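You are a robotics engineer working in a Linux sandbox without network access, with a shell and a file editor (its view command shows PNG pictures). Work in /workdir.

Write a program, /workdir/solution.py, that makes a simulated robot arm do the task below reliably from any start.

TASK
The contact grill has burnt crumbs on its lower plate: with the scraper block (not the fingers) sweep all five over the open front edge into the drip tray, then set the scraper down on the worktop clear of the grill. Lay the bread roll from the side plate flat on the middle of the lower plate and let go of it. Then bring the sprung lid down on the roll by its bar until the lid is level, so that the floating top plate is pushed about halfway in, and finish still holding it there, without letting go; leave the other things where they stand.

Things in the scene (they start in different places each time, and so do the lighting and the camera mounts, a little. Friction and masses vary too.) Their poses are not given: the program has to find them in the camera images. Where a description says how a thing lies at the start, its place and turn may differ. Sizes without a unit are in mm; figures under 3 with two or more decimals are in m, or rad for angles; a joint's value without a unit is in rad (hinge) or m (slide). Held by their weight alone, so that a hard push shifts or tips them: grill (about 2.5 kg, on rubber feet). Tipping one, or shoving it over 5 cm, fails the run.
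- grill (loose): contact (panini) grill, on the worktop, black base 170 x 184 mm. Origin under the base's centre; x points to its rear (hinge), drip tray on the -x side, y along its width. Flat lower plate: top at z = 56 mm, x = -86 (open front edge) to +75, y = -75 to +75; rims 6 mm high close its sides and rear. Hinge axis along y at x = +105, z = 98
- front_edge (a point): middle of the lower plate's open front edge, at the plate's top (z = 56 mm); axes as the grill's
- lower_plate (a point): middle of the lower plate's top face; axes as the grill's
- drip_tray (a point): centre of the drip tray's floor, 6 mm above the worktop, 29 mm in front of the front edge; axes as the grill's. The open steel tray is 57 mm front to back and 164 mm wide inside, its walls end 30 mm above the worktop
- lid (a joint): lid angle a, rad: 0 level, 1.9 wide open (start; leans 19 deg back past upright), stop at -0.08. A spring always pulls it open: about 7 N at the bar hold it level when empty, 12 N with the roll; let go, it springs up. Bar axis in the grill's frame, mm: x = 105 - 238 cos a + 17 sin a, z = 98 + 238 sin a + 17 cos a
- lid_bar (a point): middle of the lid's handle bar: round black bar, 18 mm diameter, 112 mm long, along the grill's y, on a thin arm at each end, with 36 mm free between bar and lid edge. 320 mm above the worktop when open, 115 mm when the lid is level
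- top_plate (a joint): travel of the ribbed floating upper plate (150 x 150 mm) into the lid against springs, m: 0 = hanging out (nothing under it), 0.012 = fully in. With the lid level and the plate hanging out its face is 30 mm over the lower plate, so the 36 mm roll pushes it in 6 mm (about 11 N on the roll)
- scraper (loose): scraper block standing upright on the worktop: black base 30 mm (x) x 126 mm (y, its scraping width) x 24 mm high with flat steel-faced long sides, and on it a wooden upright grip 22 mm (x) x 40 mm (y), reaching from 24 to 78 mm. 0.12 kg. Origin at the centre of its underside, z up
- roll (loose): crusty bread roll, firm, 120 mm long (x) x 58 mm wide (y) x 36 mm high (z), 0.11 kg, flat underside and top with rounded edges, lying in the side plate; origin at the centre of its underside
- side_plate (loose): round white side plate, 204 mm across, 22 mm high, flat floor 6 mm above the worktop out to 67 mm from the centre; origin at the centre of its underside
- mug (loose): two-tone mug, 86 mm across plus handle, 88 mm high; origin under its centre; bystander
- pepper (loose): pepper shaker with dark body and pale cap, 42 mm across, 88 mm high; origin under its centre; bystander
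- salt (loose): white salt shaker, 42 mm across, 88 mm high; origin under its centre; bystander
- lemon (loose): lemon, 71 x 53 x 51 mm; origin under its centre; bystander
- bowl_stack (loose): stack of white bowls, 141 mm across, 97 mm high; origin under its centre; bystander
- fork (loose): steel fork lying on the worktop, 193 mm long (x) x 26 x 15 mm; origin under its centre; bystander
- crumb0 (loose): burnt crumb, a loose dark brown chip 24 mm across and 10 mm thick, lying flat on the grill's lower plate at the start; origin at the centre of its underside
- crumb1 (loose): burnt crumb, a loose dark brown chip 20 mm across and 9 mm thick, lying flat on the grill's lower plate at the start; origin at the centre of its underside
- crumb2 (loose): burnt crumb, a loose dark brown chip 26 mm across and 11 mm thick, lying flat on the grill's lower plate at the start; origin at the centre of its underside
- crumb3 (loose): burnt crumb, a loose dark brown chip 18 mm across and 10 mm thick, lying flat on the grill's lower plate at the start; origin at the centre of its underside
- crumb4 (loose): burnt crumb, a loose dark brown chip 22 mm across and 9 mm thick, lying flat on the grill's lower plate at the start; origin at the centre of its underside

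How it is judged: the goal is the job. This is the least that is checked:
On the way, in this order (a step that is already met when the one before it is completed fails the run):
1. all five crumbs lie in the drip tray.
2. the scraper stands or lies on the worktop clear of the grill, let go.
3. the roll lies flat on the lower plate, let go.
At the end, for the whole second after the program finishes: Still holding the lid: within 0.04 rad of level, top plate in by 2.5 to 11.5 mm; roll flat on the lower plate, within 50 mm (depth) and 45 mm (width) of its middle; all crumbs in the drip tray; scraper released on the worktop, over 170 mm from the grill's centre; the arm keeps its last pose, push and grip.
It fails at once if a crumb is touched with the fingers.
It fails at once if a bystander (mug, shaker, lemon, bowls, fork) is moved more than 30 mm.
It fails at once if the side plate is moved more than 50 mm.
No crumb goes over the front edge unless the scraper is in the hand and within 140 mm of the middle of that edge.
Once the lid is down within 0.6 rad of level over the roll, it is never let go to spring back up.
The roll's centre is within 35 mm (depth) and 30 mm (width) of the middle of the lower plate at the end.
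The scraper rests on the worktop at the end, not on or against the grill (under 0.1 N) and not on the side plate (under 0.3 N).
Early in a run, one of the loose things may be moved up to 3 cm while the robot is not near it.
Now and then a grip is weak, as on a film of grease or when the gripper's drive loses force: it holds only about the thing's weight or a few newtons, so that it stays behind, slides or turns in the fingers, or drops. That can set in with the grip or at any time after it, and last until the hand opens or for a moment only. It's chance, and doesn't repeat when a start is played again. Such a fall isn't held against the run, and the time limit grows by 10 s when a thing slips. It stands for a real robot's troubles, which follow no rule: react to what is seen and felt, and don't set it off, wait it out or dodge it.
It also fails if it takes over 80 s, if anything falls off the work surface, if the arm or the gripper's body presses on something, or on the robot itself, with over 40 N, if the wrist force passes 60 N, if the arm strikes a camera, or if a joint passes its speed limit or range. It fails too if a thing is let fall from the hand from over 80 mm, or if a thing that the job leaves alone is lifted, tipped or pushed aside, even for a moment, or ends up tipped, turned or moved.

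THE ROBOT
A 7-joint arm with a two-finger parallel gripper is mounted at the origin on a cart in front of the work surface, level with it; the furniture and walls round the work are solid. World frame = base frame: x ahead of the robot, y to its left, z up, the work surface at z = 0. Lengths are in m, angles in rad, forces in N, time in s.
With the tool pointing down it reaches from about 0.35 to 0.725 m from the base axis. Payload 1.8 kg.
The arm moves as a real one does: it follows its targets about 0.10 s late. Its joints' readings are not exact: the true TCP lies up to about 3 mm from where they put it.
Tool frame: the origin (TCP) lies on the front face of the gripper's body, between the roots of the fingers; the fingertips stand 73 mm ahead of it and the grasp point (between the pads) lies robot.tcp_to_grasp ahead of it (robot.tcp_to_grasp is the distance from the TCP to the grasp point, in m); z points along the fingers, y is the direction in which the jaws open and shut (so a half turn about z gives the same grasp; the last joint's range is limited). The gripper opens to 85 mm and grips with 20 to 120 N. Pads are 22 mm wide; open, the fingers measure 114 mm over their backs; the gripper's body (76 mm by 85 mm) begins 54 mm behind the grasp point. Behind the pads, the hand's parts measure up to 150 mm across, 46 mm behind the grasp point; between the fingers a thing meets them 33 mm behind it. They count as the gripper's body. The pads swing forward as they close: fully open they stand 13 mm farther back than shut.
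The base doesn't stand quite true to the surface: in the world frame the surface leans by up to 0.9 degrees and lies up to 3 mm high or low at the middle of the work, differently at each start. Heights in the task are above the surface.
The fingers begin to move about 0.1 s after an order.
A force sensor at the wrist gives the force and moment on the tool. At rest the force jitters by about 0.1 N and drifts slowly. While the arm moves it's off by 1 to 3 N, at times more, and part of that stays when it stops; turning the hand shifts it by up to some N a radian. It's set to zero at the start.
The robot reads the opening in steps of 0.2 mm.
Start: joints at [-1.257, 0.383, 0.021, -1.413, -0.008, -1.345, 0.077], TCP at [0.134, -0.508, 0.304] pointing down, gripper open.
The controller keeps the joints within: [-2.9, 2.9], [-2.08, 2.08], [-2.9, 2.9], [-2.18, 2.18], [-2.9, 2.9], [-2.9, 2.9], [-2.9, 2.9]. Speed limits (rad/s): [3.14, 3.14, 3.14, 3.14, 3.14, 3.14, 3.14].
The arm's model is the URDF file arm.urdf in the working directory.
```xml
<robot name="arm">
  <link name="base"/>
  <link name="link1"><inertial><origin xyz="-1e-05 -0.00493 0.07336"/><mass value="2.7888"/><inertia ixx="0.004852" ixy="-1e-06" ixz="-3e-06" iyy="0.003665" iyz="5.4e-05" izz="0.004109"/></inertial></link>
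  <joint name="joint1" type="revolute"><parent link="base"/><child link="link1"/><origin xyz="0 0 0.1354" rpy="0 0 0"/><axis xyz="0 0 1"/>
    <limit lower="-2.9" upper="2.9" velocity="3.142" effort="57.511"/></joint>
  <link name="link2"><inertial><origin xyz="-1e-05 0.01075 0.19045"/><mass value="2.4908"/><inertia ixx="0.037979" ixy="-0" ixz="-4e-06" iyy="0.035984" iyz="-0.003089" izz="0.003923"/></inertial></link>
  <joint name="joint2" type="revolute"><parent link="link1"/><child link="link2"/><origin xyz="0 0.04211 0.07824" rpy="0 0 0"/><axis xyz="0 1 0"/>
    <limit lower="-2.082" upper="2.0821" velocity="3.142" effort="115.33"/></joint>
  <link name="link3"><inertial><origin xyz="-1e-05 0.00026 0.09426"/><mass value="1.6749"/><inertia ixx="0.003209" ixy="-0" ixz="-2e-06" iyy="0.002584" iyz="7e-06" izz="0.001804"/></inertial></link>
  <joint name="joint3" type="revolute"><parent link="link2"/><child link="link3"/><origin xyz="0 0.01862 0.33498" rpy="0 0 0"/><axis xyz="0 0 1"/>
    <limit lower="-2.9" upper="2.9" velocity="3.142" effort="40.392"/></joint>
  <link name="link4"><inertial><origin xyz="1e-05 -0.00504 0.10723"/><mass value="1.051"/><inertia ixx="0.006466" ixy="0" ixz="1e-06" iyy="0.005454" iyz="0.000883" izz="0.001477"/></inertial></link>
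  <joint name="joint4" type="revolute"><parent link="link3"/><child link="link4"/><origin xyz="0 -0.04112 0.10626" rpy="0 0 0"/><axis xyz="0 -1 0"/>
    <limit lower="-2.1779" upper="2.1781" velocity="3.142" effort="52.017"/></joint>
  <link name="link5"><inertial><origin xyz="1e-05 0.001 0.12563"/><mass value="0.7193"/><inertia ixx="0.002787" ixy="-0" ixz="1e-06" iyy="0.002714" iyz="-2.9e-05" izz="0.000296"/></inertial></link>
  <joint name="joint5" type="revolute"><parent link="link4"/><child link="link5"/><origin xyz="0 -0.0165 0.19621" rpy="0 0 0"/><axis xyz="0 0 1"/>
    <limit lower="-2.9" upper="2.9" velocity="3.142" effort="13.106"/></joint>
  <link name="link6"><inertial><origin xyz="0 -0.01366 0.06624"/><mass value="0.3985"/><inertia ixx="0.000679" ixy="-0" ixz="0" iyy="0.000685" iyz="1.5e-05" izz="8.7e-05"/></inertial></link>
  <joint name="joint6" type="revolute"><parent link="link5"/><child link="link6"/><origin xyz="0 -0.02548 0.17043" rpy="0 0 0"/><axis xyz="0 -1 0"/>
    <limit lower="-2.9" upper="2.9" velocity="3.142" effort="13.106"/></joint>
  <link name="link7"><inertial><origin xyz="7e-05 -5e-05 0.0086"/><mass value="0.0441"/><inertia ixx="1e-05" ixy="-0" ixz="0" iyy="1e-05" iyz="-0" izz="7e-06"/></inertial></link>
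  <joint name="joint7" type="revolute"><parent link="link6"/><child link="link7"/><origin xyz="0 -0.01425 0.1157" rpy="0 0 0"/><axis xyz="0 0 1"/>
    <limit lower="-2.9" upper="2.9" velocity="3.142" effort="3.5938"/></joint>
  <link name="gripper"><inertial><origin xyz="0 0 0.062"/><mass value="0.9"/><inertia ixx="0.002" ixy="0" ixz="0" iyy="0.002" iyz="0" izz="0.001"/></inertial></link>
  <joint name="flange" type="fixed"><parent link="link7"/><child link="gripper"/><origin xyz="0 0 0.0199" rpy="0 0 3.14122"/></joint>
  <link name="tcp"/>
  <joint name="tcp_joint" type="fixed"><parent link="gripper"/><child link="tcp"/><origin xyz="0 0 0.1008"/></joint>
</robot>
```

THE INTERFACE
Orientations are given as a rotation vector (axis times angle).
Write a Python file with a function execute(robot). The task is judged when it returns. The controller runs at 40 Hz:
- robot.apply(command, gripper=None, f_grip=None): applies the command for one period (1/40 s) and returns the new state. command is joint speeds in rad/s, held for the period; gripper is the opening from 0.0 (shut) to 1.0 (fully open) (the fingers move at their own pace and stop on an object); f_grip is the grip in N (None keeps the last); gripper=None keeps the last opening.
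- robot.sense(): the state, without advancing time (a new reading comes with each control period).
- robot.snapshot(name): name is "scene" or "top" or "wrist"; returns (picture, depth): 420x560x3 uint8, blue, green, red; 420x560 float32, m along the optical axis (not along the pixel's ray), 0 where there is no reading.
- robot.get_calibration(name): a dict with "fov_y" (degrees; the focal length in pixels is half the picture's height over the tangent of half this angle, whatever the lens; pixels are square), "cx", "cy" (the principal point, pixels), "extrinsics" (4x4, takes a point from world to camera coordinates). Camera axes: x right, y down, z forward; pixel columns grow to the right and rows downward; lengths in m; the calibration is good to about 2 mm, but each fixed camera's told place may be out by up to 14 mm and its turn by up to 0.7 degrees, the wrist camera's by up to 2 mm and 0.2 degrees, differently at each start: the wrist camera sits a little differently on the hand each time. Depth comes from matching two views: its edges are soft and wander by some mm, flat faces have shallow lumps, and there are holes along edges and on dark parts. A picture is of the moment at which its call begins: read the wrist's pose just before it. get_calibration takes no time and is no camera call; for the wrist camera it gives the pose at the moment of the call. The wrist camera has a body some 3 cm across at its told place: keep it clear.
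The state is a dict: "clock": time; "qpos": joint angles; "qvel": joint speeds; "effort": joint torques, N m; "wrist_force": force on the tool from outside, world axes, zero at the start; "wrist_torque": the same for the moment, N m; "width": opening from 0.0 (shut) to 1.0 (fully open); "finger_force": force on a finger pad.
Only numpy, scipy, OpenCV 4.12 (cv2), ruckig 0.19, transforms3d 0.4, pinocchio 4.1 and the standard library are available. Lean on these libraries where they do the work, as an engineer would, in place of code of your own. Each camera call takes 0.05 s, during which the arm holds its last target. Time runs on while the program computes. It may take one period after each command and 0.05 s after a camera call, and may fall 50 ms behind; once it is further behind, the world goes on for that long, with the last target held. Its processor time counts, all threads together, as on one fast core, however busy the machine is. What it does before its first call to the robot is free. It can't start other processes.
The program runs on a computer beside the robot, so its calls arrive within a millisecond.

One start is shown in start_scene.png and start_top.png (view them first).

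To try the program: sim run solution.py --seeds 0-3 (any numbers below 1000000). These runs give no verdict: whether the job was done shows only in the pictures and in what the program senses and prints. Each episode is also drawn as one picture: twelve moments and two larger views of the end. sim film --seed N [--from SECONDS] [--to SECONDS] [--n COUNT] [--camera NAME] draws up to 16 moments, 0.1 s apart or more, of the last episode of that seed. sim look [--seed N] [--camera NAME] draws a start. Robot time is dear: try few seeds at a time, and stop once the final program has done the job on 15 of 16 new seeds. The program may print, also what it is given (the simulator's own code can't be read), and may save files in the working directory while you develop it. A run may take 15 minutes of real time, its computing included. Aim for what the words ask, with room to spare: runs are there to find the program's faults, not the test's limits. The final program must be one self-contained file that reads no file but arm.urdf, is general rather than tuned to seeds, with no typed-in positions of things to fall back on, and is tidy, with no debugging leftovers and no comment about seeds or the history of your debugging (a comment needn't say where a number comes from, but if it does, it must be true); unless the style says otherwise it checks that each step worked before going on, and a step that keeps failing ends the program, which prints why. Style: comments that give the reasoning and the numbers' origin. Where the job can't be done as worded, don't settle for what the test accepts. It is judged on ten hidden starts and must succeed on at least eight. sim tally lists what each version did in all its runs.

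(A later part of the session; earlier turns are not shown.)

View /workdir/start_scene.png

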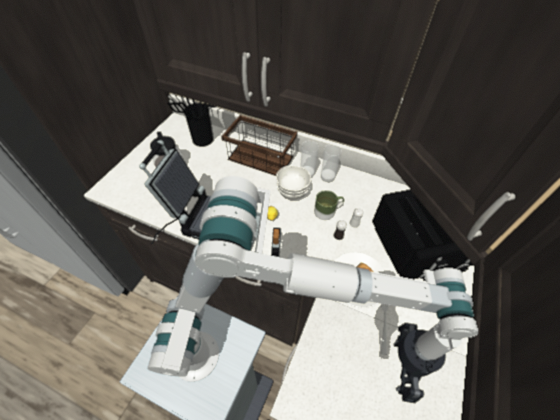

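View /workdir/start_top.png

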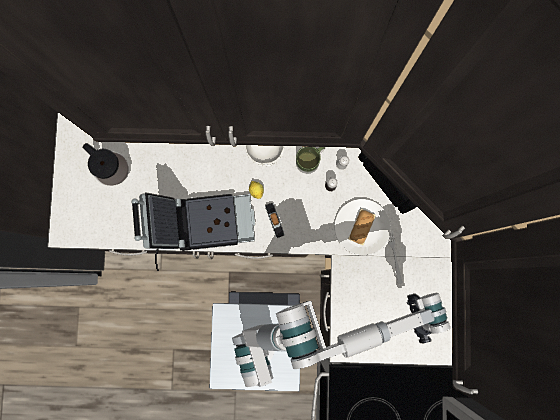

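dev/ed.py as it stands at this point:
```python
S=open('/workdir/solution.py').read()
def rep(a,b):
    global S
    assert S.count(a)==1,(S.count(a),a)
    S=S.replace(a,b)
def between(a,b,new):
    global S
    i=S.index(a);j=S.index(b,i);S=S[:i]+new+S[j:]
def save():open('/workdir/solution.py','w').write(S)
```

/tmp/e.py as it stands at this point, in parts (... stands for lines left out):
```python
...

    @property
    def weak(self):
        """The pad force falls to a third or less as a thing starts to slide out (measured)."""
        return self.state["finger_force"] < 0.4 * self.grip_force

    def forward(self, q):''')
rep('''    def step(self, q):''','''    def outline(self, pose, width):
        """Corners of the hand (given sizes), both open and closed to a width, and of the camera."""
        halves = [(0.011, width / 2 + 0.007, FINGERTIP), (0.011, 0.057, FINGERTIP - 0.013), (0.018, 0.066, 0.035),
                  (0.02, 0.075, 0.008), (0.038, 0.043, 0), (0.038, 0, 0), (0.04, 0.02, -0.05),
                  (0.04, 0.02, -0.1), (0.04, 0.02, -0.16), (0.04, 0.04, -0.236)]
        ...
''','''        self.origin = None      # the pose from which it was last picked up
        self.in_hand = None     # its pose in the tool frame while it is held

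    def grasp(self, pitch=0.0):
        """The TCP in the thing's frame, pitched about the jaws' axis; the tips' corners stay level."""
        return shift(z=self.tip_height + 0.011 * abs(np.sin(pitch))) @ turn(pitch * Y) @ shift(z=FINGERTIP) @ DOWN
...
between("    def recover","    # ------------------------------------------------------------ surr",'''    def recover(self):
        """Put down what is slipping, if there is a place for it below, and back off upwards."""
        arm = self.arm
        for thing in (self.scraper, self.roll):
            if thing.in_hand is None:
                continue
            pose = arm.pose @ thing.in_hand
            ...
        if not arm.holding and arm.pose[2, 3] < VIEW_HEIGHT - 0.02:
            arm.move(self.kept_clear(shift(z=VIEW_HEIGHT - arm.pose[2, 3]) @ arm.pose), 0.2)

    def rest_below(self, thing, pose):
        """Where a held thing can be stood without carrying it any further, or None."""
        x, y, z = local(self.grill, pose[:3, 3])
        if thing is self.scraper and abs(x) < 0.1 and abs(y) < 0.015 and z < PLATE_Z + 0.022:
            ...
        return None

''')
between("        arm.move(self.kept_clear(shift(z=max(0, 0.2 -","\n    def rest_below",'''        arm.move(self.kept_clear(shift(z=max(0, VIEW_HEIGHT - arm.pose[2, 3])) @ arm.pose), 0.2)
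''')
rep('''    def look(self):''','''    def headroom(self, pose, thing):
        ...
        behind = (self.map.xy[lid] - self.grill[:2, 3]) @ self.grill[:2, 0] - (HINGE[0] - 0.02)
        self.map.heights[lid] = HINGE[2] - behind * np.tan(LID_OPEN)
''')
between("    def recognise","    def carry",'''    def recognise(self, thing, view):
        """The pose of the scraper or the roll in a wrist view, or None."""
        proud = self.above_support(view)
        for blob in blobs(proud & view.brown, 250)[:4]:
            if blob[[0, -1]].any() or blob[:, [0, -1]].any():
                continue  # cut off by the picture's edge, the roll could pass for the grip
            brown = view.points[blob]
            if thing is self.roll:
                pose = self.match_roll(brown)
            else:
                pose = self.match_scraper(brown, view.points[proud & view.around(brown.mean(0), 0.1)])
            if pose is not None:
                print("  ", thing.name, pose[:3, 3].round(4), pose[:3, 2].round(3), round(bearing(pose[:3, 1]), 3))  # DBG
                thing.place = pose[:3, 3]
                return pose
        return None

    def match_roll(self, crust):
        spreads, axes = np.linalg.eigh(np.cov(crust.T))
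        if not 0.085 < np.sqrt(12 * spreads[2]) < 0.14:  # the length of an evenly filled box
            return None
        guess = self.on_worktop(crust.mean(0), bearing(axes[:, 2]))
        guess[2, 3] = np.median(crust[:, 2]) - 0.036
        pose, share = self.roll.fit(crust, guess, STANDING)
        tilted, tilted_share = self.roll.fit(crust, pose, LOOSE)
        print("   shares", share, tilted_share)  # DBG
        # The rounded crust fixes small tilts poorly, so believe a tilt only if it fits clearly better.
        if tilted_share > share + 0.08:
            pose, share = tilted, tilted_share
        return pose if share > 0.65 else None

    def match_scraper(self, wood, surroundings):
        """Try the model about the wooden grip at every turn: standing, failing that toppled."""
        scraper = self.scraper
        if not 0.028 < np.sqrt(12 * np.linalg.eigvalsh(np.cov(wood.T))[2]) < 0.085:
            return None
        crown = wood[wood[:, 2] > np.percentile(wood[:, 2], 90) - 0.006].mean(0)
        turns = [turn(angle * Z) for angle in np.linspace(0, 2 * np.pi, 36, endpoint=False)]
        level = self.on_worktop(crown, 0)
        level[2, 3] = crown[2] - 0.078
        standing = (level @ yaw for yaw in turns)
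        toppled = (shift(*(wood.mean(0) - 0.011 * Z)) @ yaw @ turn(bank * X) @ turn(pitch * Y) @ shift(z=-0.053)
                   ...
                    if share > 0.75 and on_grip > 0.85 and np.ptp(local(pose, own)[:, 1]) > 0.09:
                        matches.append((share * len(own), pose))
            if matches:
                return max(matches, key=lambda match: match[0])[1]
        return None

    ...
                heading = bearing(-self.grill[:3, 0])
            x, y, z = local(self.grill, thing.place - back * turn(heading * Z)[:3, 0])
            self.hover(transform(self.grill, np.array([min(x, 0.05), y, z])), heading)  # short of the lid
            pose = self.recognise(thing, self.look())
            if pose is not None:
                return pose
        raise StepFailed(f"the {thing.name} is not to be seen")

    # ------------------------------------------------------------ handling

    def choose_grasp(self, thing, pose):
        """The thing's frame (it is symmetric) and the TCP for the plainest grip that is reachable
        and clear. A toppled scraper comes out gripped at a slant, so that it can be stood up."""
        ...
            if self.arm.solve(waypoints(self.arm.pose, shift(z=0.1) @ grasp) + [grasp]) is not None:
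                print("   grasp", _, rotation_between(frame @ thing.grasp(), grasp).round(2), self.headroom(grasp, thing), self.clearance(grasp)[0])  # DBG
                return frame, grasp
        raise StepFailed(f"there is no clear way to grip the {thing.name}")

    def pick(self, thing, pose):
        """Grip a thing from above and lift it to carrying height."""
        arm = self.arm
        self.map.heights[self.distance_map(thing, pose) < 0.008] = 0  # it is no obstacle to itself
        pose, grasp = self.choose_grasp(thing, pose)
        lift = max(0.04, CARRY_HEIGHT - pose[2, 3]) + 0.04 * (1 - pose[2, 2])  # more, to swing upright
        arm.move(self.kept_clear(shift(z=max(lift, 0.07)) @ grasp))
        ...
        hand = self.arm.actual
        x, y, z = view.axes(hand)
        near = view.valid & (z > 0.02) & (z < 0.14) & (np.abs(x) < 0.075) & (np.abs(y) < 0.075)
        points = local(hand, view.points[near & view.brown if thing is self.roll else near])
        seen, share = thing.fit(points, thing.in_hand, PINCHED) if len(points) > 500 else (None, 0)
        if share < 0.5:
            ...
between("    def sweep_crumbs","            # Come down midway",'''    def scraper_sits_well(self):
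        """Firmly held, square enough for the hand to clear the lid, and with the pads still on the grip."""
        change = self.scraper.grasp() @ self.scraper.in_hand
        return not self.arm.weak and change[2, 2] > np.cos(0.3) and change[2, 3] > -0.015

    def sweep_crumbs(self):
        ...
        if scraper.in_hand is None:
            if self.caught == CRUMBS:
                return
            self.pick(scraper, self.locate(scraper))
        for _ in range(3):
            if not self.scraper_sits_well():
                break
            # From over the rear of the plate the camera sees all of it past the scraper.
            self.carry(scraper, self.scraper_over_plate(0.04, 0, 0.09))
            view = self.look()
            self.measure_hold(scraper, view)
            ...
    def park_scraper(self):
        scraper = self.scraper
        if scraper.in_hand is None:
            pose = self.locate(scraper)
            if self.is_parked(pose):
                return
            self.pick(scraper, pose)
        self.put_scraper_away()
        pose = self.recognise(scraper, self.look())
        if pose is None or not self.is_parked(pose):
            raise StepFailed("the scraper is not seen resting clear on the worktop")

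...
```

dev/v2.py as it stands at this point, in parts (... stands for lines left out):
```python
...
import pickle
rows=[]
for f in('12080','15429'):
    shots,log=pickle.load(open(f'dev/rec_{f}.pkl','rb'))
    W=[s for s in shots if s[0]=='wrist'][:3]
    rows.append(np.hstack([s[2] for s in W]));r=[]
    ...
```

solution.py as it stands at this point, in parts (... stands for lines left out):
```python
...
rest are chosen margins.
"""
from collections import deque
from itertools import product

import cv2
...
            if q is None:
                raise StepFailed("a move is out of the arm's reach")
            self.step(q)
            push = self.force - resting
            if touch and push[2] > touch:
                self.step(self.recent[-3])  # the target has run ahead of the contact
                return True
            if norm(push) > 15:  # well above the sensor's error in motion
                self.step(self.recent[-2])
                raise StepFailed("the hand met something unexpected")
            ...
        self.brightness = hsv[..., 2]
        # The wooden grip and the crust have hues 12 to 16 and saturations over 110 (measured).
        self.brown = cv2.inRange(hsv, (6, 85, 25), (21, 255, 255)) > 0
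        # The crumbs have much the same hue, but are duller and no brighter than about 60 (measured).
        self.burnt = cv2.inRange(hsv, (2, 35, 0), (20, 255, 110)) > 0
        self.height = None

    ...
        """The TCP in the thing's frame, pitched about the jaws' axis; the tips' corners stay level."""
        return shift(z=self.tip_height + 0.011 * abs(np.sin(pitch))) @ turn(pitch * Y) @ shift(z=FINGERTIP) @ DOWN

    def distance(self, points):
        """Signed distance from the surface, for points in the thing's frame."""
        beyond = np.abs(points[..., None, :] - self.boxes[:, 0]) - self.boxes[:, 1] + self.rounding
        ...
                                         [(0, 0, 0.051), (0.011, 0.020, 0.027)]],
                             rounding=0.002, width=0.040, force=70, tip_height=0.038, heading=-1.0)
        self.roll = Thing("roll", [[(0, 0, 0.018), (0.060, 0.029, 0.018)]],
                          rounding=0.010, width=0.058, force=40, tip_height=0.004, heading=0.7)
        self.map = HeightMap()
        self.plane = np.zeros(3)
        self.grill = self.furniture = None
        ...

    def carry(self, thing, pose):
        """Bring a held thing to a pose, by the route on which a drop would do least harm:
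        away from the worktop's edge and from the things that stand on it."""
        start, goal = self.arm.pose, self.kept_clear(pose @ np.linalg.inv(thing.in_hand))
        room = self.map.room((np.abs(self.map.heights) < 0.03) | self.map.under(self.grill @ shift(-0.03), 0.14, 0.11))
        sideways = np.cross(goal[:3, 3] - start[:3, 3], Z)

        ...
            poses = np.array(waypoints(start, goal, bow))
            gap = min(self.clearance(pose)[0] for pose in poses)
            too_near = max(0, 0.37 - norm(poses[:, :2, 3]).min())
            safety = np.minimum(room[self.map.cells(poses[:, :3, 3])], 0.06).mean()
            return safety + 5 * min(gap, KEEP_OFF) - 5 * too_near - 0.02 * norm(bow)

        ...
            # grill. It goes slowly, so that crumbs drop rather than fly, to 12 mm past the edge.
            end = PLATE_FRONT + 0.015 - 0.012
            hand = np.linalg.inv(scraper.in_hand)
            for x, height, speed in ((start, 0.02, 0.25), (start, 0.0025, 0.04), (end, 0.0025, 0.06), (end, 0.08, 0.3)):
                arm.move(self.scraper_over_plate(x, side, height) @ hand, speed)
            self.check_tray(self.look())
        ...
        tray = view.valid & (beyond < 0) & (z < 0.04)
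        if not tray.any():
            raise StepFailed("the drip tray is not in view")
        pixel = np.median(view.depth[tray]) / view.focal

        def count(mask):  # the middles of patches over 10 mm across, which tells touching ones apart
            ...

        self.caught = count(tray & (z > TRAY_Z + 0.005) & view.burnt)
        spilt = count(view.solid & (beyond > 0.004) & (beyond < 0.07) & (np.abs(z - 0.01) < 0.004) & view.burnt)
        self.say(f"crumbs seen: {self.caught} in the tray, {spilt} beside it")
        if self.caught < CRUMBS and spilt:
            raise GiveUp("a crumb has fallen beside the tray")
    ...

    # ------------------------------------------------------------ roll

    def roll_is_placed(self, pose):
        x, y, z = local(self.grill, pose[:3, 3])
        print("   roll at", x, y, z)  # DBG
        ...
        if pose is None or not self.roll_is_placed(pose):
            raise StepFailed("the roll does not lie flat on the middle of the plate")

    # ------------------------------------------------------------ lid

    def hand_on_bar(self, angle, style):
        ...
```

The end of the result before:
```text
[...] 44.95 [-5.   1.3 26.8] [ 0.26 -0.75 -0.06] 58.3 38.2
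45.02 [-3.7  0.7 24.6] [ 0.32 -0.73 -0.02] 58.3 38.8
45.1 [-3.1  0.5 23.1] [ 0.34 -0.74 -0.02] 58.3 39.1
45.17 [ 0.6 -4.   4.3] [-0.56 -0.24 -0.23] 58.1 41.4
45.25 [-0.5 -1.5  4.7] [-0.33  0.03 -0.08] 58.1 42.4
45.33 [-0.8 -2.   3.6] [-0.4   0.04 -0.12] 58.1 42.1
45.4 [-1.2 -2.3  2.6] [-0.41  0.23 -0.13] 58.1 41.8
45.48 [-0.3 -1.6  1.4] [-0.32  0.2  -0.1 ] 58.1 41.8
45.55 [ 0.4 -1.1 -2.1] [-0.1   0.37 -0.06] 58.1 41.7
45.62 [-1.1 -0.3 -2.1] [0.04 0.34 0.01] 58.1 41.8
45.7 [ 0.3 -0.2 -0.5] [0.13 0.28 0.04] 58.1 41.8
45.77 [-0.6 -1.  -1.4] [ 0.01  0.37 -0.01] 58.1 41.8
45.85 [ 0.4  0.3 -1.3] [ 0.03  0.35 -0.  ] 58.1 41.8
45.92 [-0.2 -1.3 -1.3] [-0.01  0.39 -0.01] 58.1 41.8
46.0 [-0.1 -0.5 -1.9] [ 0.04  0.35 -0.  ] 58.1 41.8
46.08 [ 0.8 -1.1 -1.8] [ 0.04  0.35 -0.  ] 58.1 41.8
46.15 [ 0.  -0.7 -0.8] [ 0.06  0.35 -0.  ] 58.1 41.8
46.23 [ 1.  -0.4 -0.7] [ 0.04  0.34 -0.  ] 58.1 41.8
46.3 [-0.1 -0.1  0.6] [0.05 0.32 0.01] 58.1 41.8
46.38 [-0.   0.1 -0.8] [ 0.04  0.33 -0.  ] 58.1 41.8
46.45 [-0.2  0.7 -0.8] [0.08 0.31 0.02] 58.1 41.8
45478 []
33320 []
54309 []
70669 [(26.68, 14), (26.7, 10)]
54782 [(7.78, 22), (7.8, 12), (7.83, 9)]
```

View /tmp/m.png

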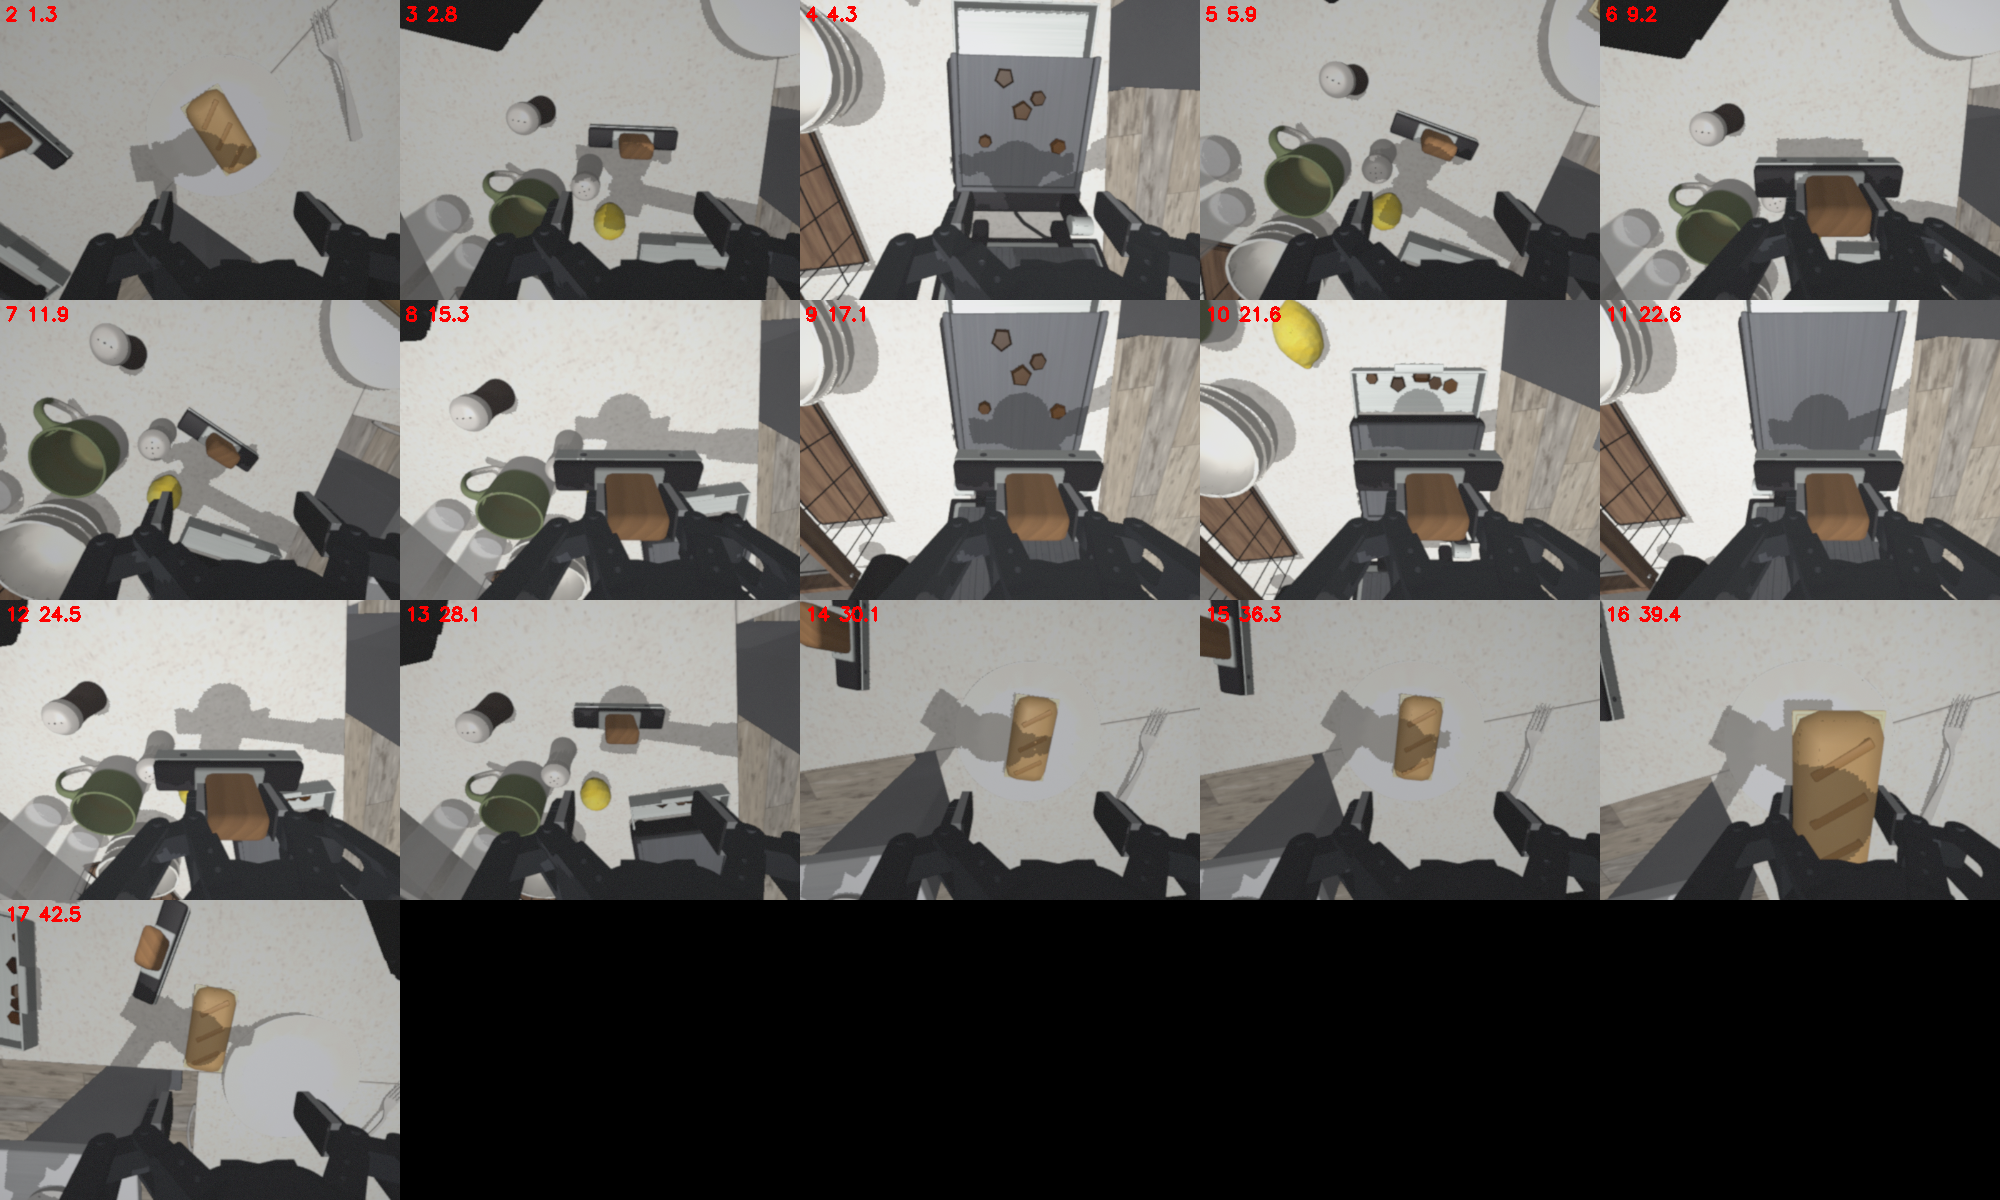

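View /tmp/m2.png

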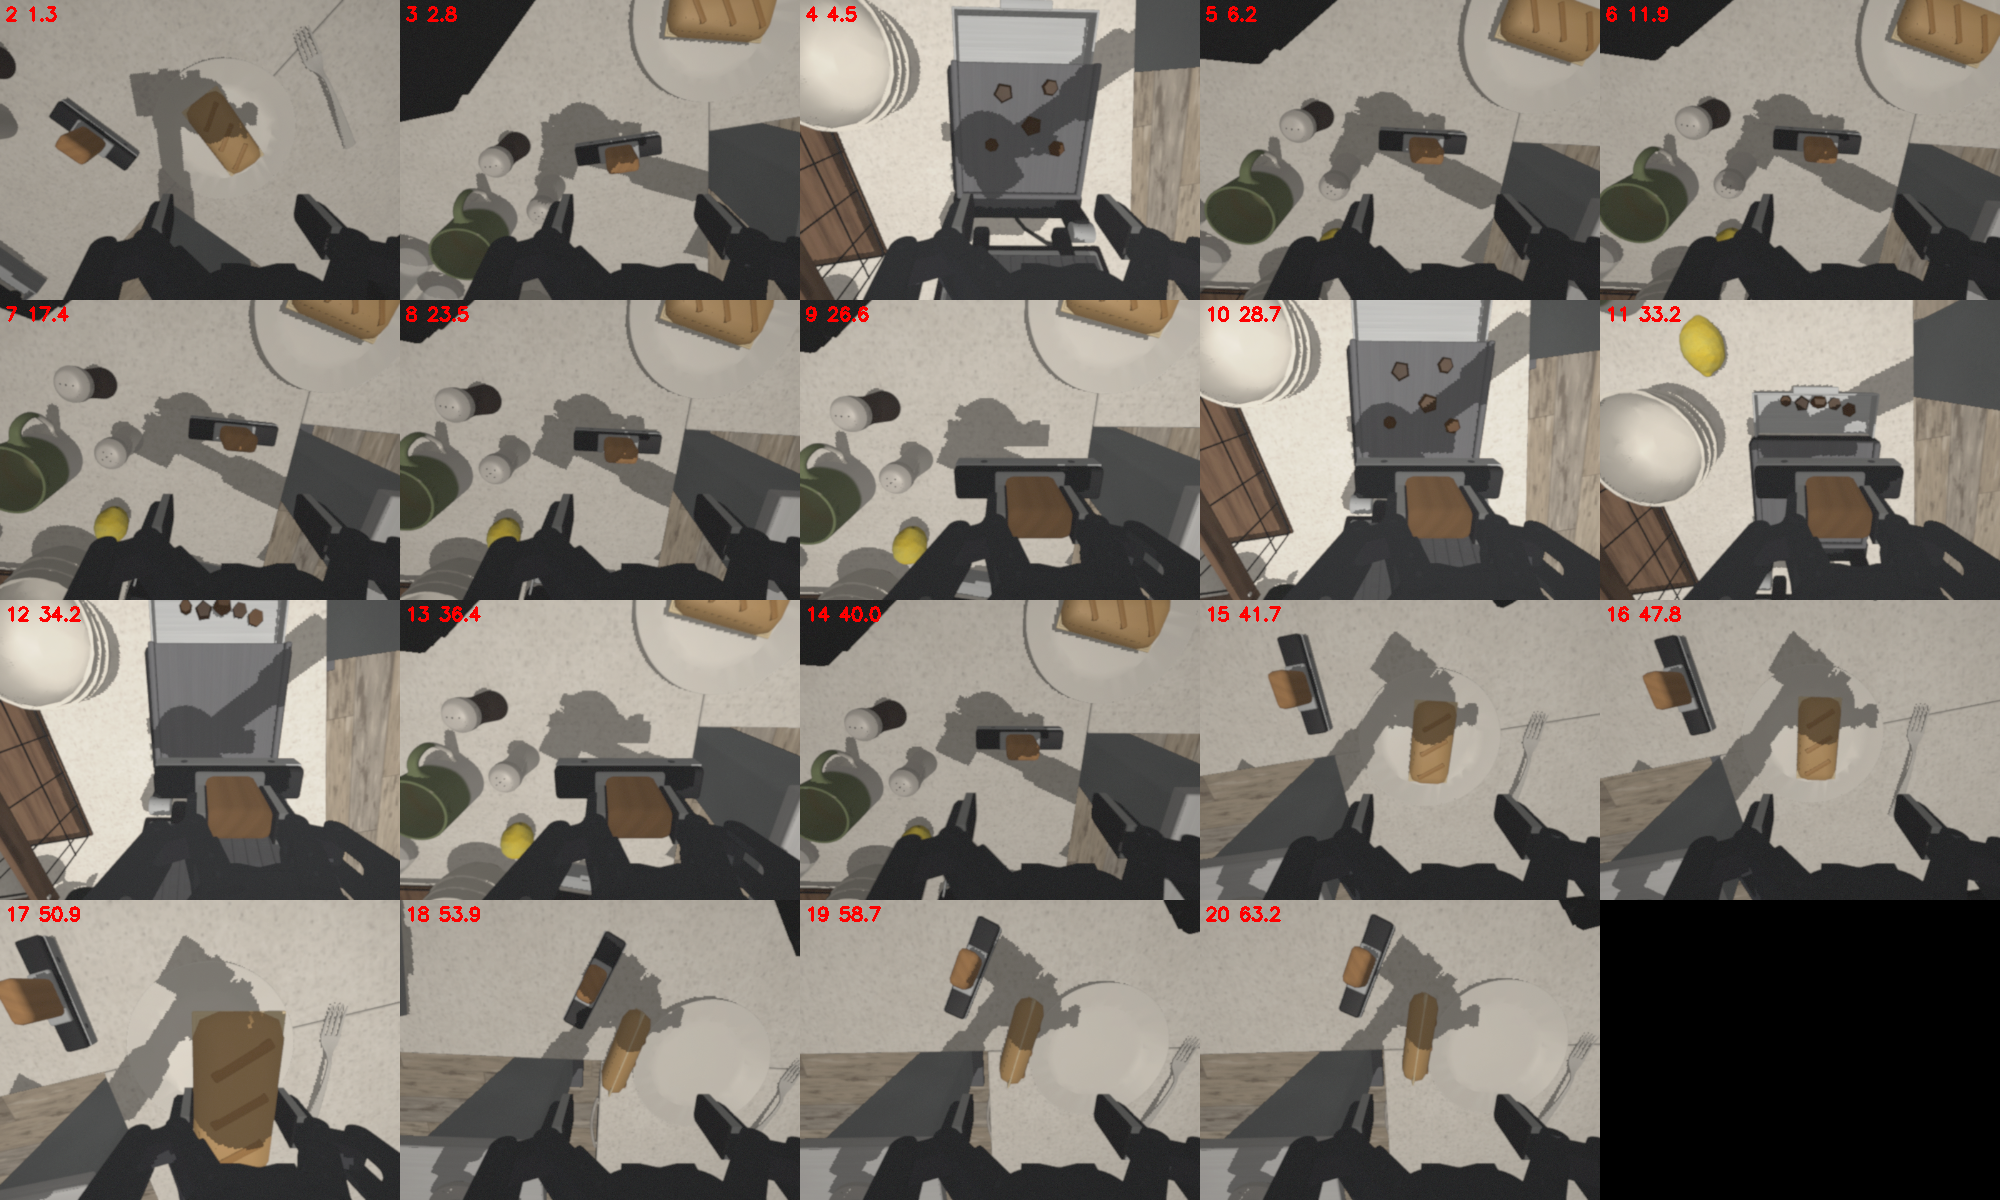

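```bash
cd /workdir; cat > /tmp/e.py <<'E'
import sys;sys.path.insert(0,'dev')
from ed import *
rep('''"""The pad force falls to a third or less as a thing starts to slide out (measured)."""
        return self.state["finger_force"] < 0.4 *''','''"""A sound grip reads the force ordered, a failing one well under half of it (measured)."""
        return self.state["finger_force"] < 0.6 *''')
rep('''            push = self.force - resting
            if touch and push[2] > touch:''','''            if touch and self.force[2] - resting[2] > touch:''')
rep("if norm(push) > 15:","if norm(self.force) > max(16, norm(resting) + 10):")
between("        halves = [","        corners =",'''        halves = [(0.011, width / 2 + 0.007, FINGERTIP), (0.011, width / 2 + 0.015, FINGERTIP - 0.002),
                  (0.011, 0.057, FINGERTIP - 0.013), (0.018, 0.066, 0.035), (0.02, 0.075, 0.008),
                  (0.038, 0.043, 0), (0.038, 0, 0), (0.04, 0.02, -0.05), (0.04, 0.02, -0.1),
                  (0.04, 0.02, -0.16), (0.04, 0.04, -0.236)]
''')
between("    def grasp(self, pitch","    def distance(",'''    def grasp(self, pitch=0.0, higher=0.0):
        """The TCP in the thing's frame; pitching it about the jaws' axis takes the tips no lower."""
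        tips = self.tip_height + higher + 0.011 * abs(np.sin(pitch))
        return shift(z=tips) @ turn(pitch * Y) @ shift(z=FINGERTIP) @ DOWN

''')
rep('''tip_height=0.004, heading=0.7)
''','''tip_height=0.005, heading=0.7)
        self.roll_on_edge = Thing("roll on its edge", [[(0, 0, 0.029), (0.060, 0.018, 0.029)]],
                                  rounding=0.010, width=0.036, force=40, tip_height=0.028, heading=0.7)
''')
between("        for thing in (self.scraper, self.roll):\n            if thing.in_hand is None","\n    def rest_below",'''        rise = VIEW_HEIGHT - arm.pose[2, 3]
        for thing in (self.scraper, self.roll, self.roll_on_edge):
            if thing.in_hand is None:
                continue
            pose = arm.pose @ thing.in_hand
            if arm.holding and arm.weak and (rest := self.rest_below(thing, pose)) is not None:
                with suppress(StepFailed):  # it may yet fall on the way down
                    return self.set_down(thing, rest)
            if arm.holding:
                rise = CARRY_HEIGHT - (arm.pose @ thing.in_hand)[2, 3]
            else:
                thing.place, thing.in_hand = pose[:3, 3], None
        if not arm.holding:
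            arm.set_fingers(FULL_OPENING)
        arm.move(self.kept_clear(shift(z=max(0, rise)) @ arm.pose), 0.25)
''')
rep("from itertools","from contextlib import suppress\nfrom itertools")
# recognition
between("    def recognise","    def match_scraper",'''    def recognise(self, thing, view):
        """The scraper or the roll in a wrist view, as (the shape it presents, its pose), or None."""
        proud = self.above_support(view)
        for blob in blobs(proud & view.brown, 250)[:4]:
            if blob[[0, -1]].any() or blob[:, [0, -1]].any():
                continue  # cut off by the picture's edge, the roll could pass for the grip
            brown = view.points[blob]
            if thing is self.roll:
                match = self.match_roll(brown)
            else:
                match = self.match_scraper(brown, view.points[proud & view.around(brown.mean(0), 0.1)])
            if match:
                pose = match[1]; print("  ", match[0].name, pose[:3, 3].round(4), pose[:3, 2].round(3), round(bearing(pose[:3, 1]), 3))  # DBG
                thing.place = match[1][:3, 3]
                return match
        return None

    def match_roll(self, crust):
        """Try the roll lying flat, and banked at several angles as it may lie after a fall."""
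        spreads, axes = np.linalg.eigh(np.cov(crust.T))
        if not 0.085 < np.sqrt(12 * spreads[2]) < 0.14:  # the length of an evenly filled box
            return None
        guess = self.on_worktop(crust.mean(0), bearing(axes[:, 2]))
        guess[2, 3] = np.median(crust[:, 2]) - 0.036
        middle = self.roll.boxes[0, 0]
        pose, share = self.roll.fit(crust, guess, STANDING)
        print("   share", share, np.ptp(local(pose, crust)[:, 1]))  # DBG
        if share > 0.88 and np.ptp(local(pose, crust)[:, 1]) > 0.048:
            return self.roll, pose
        starts = [guess @ shift(z=-0.008 * abs(np.sin(bank))) @ turn(bank * X, middle) for bank in (0, 0.7, -0.7, 1.57)]
        fits = [self.roll.fit(crust, start, LOOSE) for start in starts]
        pose, share = min(fits, key=lambda fit: np.abs(self.roll.distance(local(fit[0], crust))).mean())
        print("   fits", [(f[0][2, 2].round(2), f[1], np.abs(self.roll.distance(local(f[0], crust))).mean().round(5)) for f in fits])  # DBG
        if share < 0.7:
            return None
        quarters = round(np.arctan2(-pose[2, 1], pose[2, 2]) / (np.pi / 2))  # to the face that is uppermost
        shape = self.roll_on_edge if quarters % 2 else self.roll
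        return shape, pose @ shift(*middle) @ turn(quarters * np.pi / 2 * X) @ shift(*-shape.boxes[0, 0])

''')
rep("return max(matches, key","return scraper, max(matches, key")
rep('''            pose = self.recognise(thing, self.look())
            if pose is not None:
                return pose
''','''            if match := self.recognise(thing, self.look()):
                return match
''')
between("    def choose_grasp","        raise StepFailed(f\"there is no clear",'''    def choose_grasp(self, thing, pose, target):
        """The thing's frame (it is symmetric) and the TCP for the plainest grip that is clear and in
        reach, at the target too if there is one. A toppled scraper comes out gripped at a slant,
        so that it can be stood up."""
        options = []
        pitches = np.linspace(-1.2, 1.2, 13) if thing is self.scraper else np.linspace(-0.4, 0.4, 5)
        for frame, pitch, higher in product((pose, pose @ turn(np.pi * Z)), pitches, (0, 0.004, 0.008, 0.012)):
            grasp = frame @ thing.grasp(pitch, higher)
            slant = np.arccos(np.clip(-grasp[2, 2], -1, 1))
            if slant > 1.0:
                continue
            headroom, gap = self.headroom(grasp, thing), self.clearance(grasp)[0]
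            if headroom > -0.006:  # the map's edges are soft by about that much
                wrong_side = np.cos(bearing(grasp[:3, 0]) - bearing(pose[:3, 3]) - thing.heading) < 0
                awkward = pitch ** 2 + slant ** 2 + 10 * higher + 0.5 * wrong_side
                options.append((awkward - 150 * min(headroom, 0.001) - 15 * min(gap, 0.03), frame, grasp))
        for _, frame, grasp in sorted(options, key=lambda option: option[0]):
            poses = waypoints(self.arm.pose, shift(z=0.1) @ grasp) + [grasp]
            if target is not None:
                poses += waypoints(grasp, target @ np.linalg.inv(frame) @ grasp)
            if self.arm.solve(poses) is not None:
                print("   grasp", _, rotation_between(frame @ thing.grasp(), grasp).round(2), self.headroom(grasp, thing), self.clearance(grasp)[0])  # DBG
                return frame, grasp
''')
rep("def pick(self, thing, pose):","def pick(self, thing, pose, target=None):")
rep("self.choose_grasp(thing, pose)","self.choose_grasp(thing, pose, target)")
rep("        pitches = np.linspace(-1.2, 1.2, 13) if thing is self.scraper else np.linspace(-0.4, 0.4, 5)\n",
    "        pitches = np.linspace(-1.2, 1.2, 13) if pose[2, 2] < 0.95 else (0, 0.2, -0.2)\n")
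rep("near & view.brown if thing is self.roll else near","near if thing is self.scraper else near & view.brown")
between("        room = self.map.room((np.abs(self.map.heights) < 0.03)","        sideways",'''        harmless = ((np.abs(self.map.heights) < 0.03) | self.map.under(self.grill @ shift(-0.03), 0.14, 0.11)
                    | self.map.under(shift(*self.scraper.place), 0.04, 0.04))
        room = self.map.room(harmless | np.isnan(self.map.heights) & (norm(self.map.xy) > 0.43))
''')
rep("np.isnan(self.map.heights) & (norm(self.map.xy) > 0.43))","np.isnan(self.map.heights) & ndimage.binary_fill_holes(harmless))")
rep("        room = self.map.room(harmless |","        # Unseen patches enclosed by worktop are only the shadows of things, not a drop.\n        room = self.map.room(harmless |")
rep("safety = np.minimum(room[self.map.cells(poses[:, :3, 3])], 0.06).mean()","safety = np.minimum(room[self.map.cells(poses[:, :3, 3])], 0.09).mean()")
rep("away from the worktop's edge and from the things that stand on it.","away from the worktop's edge and from the bystanders.")
rep("self.pick(scraper, self.locate(scraper))","self.pick(*self.locate(scraper))")
rep("np.cos(0.3)","np.cos(0.27)")
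rep("self.scraper_over_plate(0.04, 0, 0.09)","self.scraper_over_plate(0.035, 0, 0.08)")
rep("(end, 0.0025, 0.06)","(end, 0.0025, 0.05)")
rep("            pose = self.locate(scraper)\n","            _, pose = self.locate(scraper)\n")
rep('''        pose = self.recognise(scraper, self.look())
        if pose is None or not self.is_parked(pose):''','''        match = self.recognise(scraper, self.look())
        if not match or not self.is_parked(match[1]):''')
between("        pixel = np.median","        self.say(f\"crumbs seen",'''        # Count the middles of crumb-coloured patches over 8 mm across, which tells touching ones apart.
        pixel = np.median(view.depth[tray]) / view.focal
        patches = (tray & (z > TRAY_Z + 0.005) & view.burnt).astype(np.uint8)
        patches = cv2.morphologyEx(patches, cv2.MORPH_CLOSE, np.ones((3, 3)))
        inset = cv2.GaussianBlur(cv2.distanceTransform(patches, cv2.DIST_L2, 5), (5, 5), 0) * pixel
        window = cv2.getStructuringElement(cv2.MORPH_ELLIPSE, (2 * int(0.007 / pixel) + 1,) * 2)
        peaks = (inset > 0.004) & (inset == cv2.dilate(inset, window))
        self.caught = len(blobs(cv2.dilate(peaks.astype(np.uint8), window), 1))
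        # A spilt crumb is a small, low lump of that colour with bare worktop all round.
        lumps = blobs(view.valid & (beyond > 0.004) & (beyond < 0.1) & (z > 0.005), 60)
        spilt = sum(z[lump].max() < 0.03 and beyond[lump].max() < 0.095 and view.burnt[lump].mean() > 0.6
                    and view.pixel_areas(lump).sum() < 0.0008 for lump in lumps)
''')
rep("but are duller and no brighter than about 60 (measured)","but saturations down to about 45 (measured)")
rep("(20, 255, 110)","(20, 255, 160)")
between("    def roll_is_placed","    # ------------------------------------------------------------ lid",'''    def roll_is_placed(self, shape, pose):
        x, y, z = local(self.grill, pose[:3, 3])
        print("   roll at", x, y, z)  # DBG
        return shape is self.roll and max(abs(x), abs(y)) < 0.012 and abs(z - PLATE_Z) < 0.004 and pose[2, 2] > 0.99

    def load_roll(self):
        roll = self.roll
        # Parallel to the hinge the top plate meets the whole length at once.
        target = facing(self.grill @ shift(z=PLATE_Z) @ turn(np.pi / 2 * Z), bearing(self.grill[:3, 3]))
        # A roll that fell on its edge is let go 0.6 rad towards the front, past its tipping point,
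        # and as far behind the middle as it will come forward in falling flat.
        rear, across = self.grill[:3, :2].T
        targets = {roll: target,
                   self.roll_on_edge: shift(*(0.025 * rear + 0.007 * Z)) @ turn(-0.6 * across, target[:3, 3]) @ target}
        shape = next((shape for shape in targets if shape.in_hand is not None), None)
        if shape is None:
            shape, pose = self.locate(roll)
            if self.roll_is_placed(shape, pose):
                return
            self.pick(shape, pose, targets[shape])
        self.carry(shape, shift(z=CARRY_HEIGHT - PLATE_Z) @ targets[shape])
        self.measure_hold(shape, self.look())
        self.set_down(shape, targets[shape])
        roll.place = target[:3, 3]
        if shape is not roll:
            self.hover(roll.place, bearing(target[:3, 0]))
        view = self.look()
        self.measure_grill(view)
        match = self.recognise(roll, view)
        if not match or not self.roll_is_placed(*match):
            raise StepFailed("the roll does not lie flat on the middle of the plate")

''')
save()
E
python3 /tmp/e.py
cat > dev/off.py <<'E'
import sys,pickle,time;sys.path.insert(0,'.')
from solution import *
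class R:
    tcp_to_grasp=.0539
    def __init__(s,shot):s.s=shot
    def sense(s):return s.s[4]
    def get_calibration(s,n):return s.s[1]
    def snapshot(s,n):return s.s[2],s.s[3]
    def apply(s,*a,**k):return s.s[4]
def load(f):
    sh=pickle.load(open(f'dev/rec_{f}.pkl','rb'))[0];r=R(sh[4]);j=Job(r);p=j.arm.pose
    j.grill=j.on_worktop(p[:3,3],bearing(-p[:3,0]));j.measure_grill(j.look());return sh,r,j
if __name__=='__main__':
    sh,r,j=load(sys.argv[1])
    for i in sys.argv[3:]:
        r.s=sh[int(i)];t=time.time();v=j.look();print('shot',i)
        j.check_tray(v) if sys.argv[2]=='tray' else j.recognise(getattr(j,sys.argv[2]),v);print(time.time()-t)
E
python3 dev/off.py 22975 roll 15 18 19 20; python3 dev/off.py 22975 tray 11;python3 dev/off.py 95722 tray 10;python3 dev/off.py 95722 roll 17; for f in 45478 33320 54309 70669; do python3 dev/off.py $f tray 8;python3 dev/off.py $f roll 12 15; done
```

```text
  grill [0.506  0.1485 1.3786] 0.8233333333333334 [ 0.0142 -0.0007 -0.0031]
shot 15
   share 0.94 0.054995897747062344
   roll [ 0.3296 -0.4212  0.0064] [-0.009  0.002  1.   ] -1.804
0.03907036781311035
shot 18
   share 0.9675 0.03268182632845604
   fits [(np.float64(0.97), np.float64(0.9925), np.float64(0.00096)), (np.float64(0.3), np.float64(0.9925), np.float64(0.00096)), (np.float64(0.95), np.float64(0.9925), np.float64(0.00096)), (np.float64(0.26), np.float64(0.9925), np.float64(0.00096))]
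   roll [ 0.3553 -0.3052  0.0188] [-0.092 -0.243  0.966] -1.873
0.13565492630004883
shot 19
   share 0.83 0.060041267183182964
   fits [(np.float64(0.5), np.float64(0.995), np.float64(0.00097)), (np.float64(0.3), np.float64(0.985), np.float64(0.00094)), (np.float64(0.96), np.float64(0.99), np.float64(0.00094)), (np.float64(0.25), np.float64(0.99), np.float64(0.00094))]
   roll [ 0.3511 -0.3212  0.0184] [-0.091 -0.271  0.958] -1.851
0.13638997077941895
shot 20
   share 0.825 0.034823320376490205
   fits [(np.float64(0.54), np.float64(0.9975), np.float64(0.00099)), (np.float64(0.45), np.float64(0.995), np.float64(0.00096)), (np.float64(0.87), np.float64(0.9675), np.float64(0.00108)), (np.float64(0.3), np.float64(0.9925), np.float64(0.00095))]
   roll on its edge [ 0.3564 -0.3099  0.0006] [-0.057 -0.291  0.955] -1.717
0.12286877632141113
  grill [0.506  0.1485 1.3786] 0.8233333333333334 [ 0.0142 -0.0007 -0.0031]
shot 11
 33.2 s  crumbs seen: 5 in the tray, 0 beside it
0.0463864803314209
  grill [0.4702 0.1116 1.4118] 0.8233333333333334 [ 0.0133 -0.01   -0.0043]
shot 10
 21.6 s  crumbs seen: 5 in the tray, 0 beside it
0.05572915077209473
  grill [0.4702 0.1116 1.4118] 0.8233333333333334 [ 0.0133 -0.01   -0.0043]
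shot 17
   share 0.9325 0.05446217273692826
   roll [ 0.4014 -0.2831  0.0022] [-0.008  0.01   1.   ] -1.659
0.040419578552246094
  grill [0.4943 0.1513 1.3537] 0.8666666666666667 [ 0.0048  0.0057 -0.0004]
shot 8
 15.2 s  crumbs seen: 5 in the tray, 0 beside it
0.04423117637634277
  grill [0.4943 0.1513 1.3537] 0.8666666666666667 [ 0.0048  0.0057 -0.0004]
shot 12
   share 0.9625 0.05435097208605791
   roll [ 0.4136 -0.3279  0.005 ] [ 0.003 -0.007  1.   ] -1.946
0.03938007354736328
shot 15
   share 0.945 0.0552962236028835
   roll [0.4931 0.1461 0.0587] [-0.002 -0.008  1.   ] -1.773
0.03815174102783203
  grill [0.4666 0.2101 1.3799] 0.96 [-0.0054 -0.0046  0.0019]
shot 8
 16.9 s  crumbs seen: 5 in the tray, 0 beside it
0.03769421577453613
  grill [0.4666 0.2101 1.3799] 0.96 [-0.0054 -0.0046  0.0019]
shot 12
   share 0.9275 0.060941421823819134
   roll [ 0.3184 -0.3918  0.0072] [0.013 0.006 1.   ] -1.593
0.028915882110595703
shot 15
   share 0.9325 0.05484665213776163
   roll [0.4658 0.2101 0.0544] [0.008 0.005 1.   ] -1.761
0.03019118309020996
  grill [0.4887 0.2352 1.3642] 0.8666666666666667 [ 0.0073  0.0116 -0.0044]
shot 8
 16.3 s  crumbs seen: 5 in the tray, 0 beside it
0.04223513603210449
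  grill [0.4887 0.2352 1.3642] 0.8666666666666667 [ 0.0073  0.0116 -0.0044]
shot 12
   share 0.955 0.05231858211765798
   roll [ 3.868e-01 -4.264e-01 -2.000e-04] [ 0.003 -0.009  1.   ] -2.52
0.03474926948547363
shot 15
   share 0.925 0.06091882679916674
   roll [0.4879 0.2331 0.0573] [-0.002 -0.01   1.   ] -1.617
0.030527114868164062
  grill [0.4588 0.1741 1.581 ] 0.9433333333333334 [-0.0074 -0.0084  0.0045]
shot 8
 15.8 s  crumbs seen: 5 in the tray, 0 beside it
0.040770530700683594
  grill [0.4588 0.1741 1.581 ] 0.9433333333333334 [-0.0074 -0.0084  0.0045]
shot 12
   share 0.925 0.056884306125988236
   roll [ 0.3555 -0.4166  0.0087] [0.013 0.006 1.   ] -1.619
0.03022289276123047
shot 15
0.03080606460571289
```

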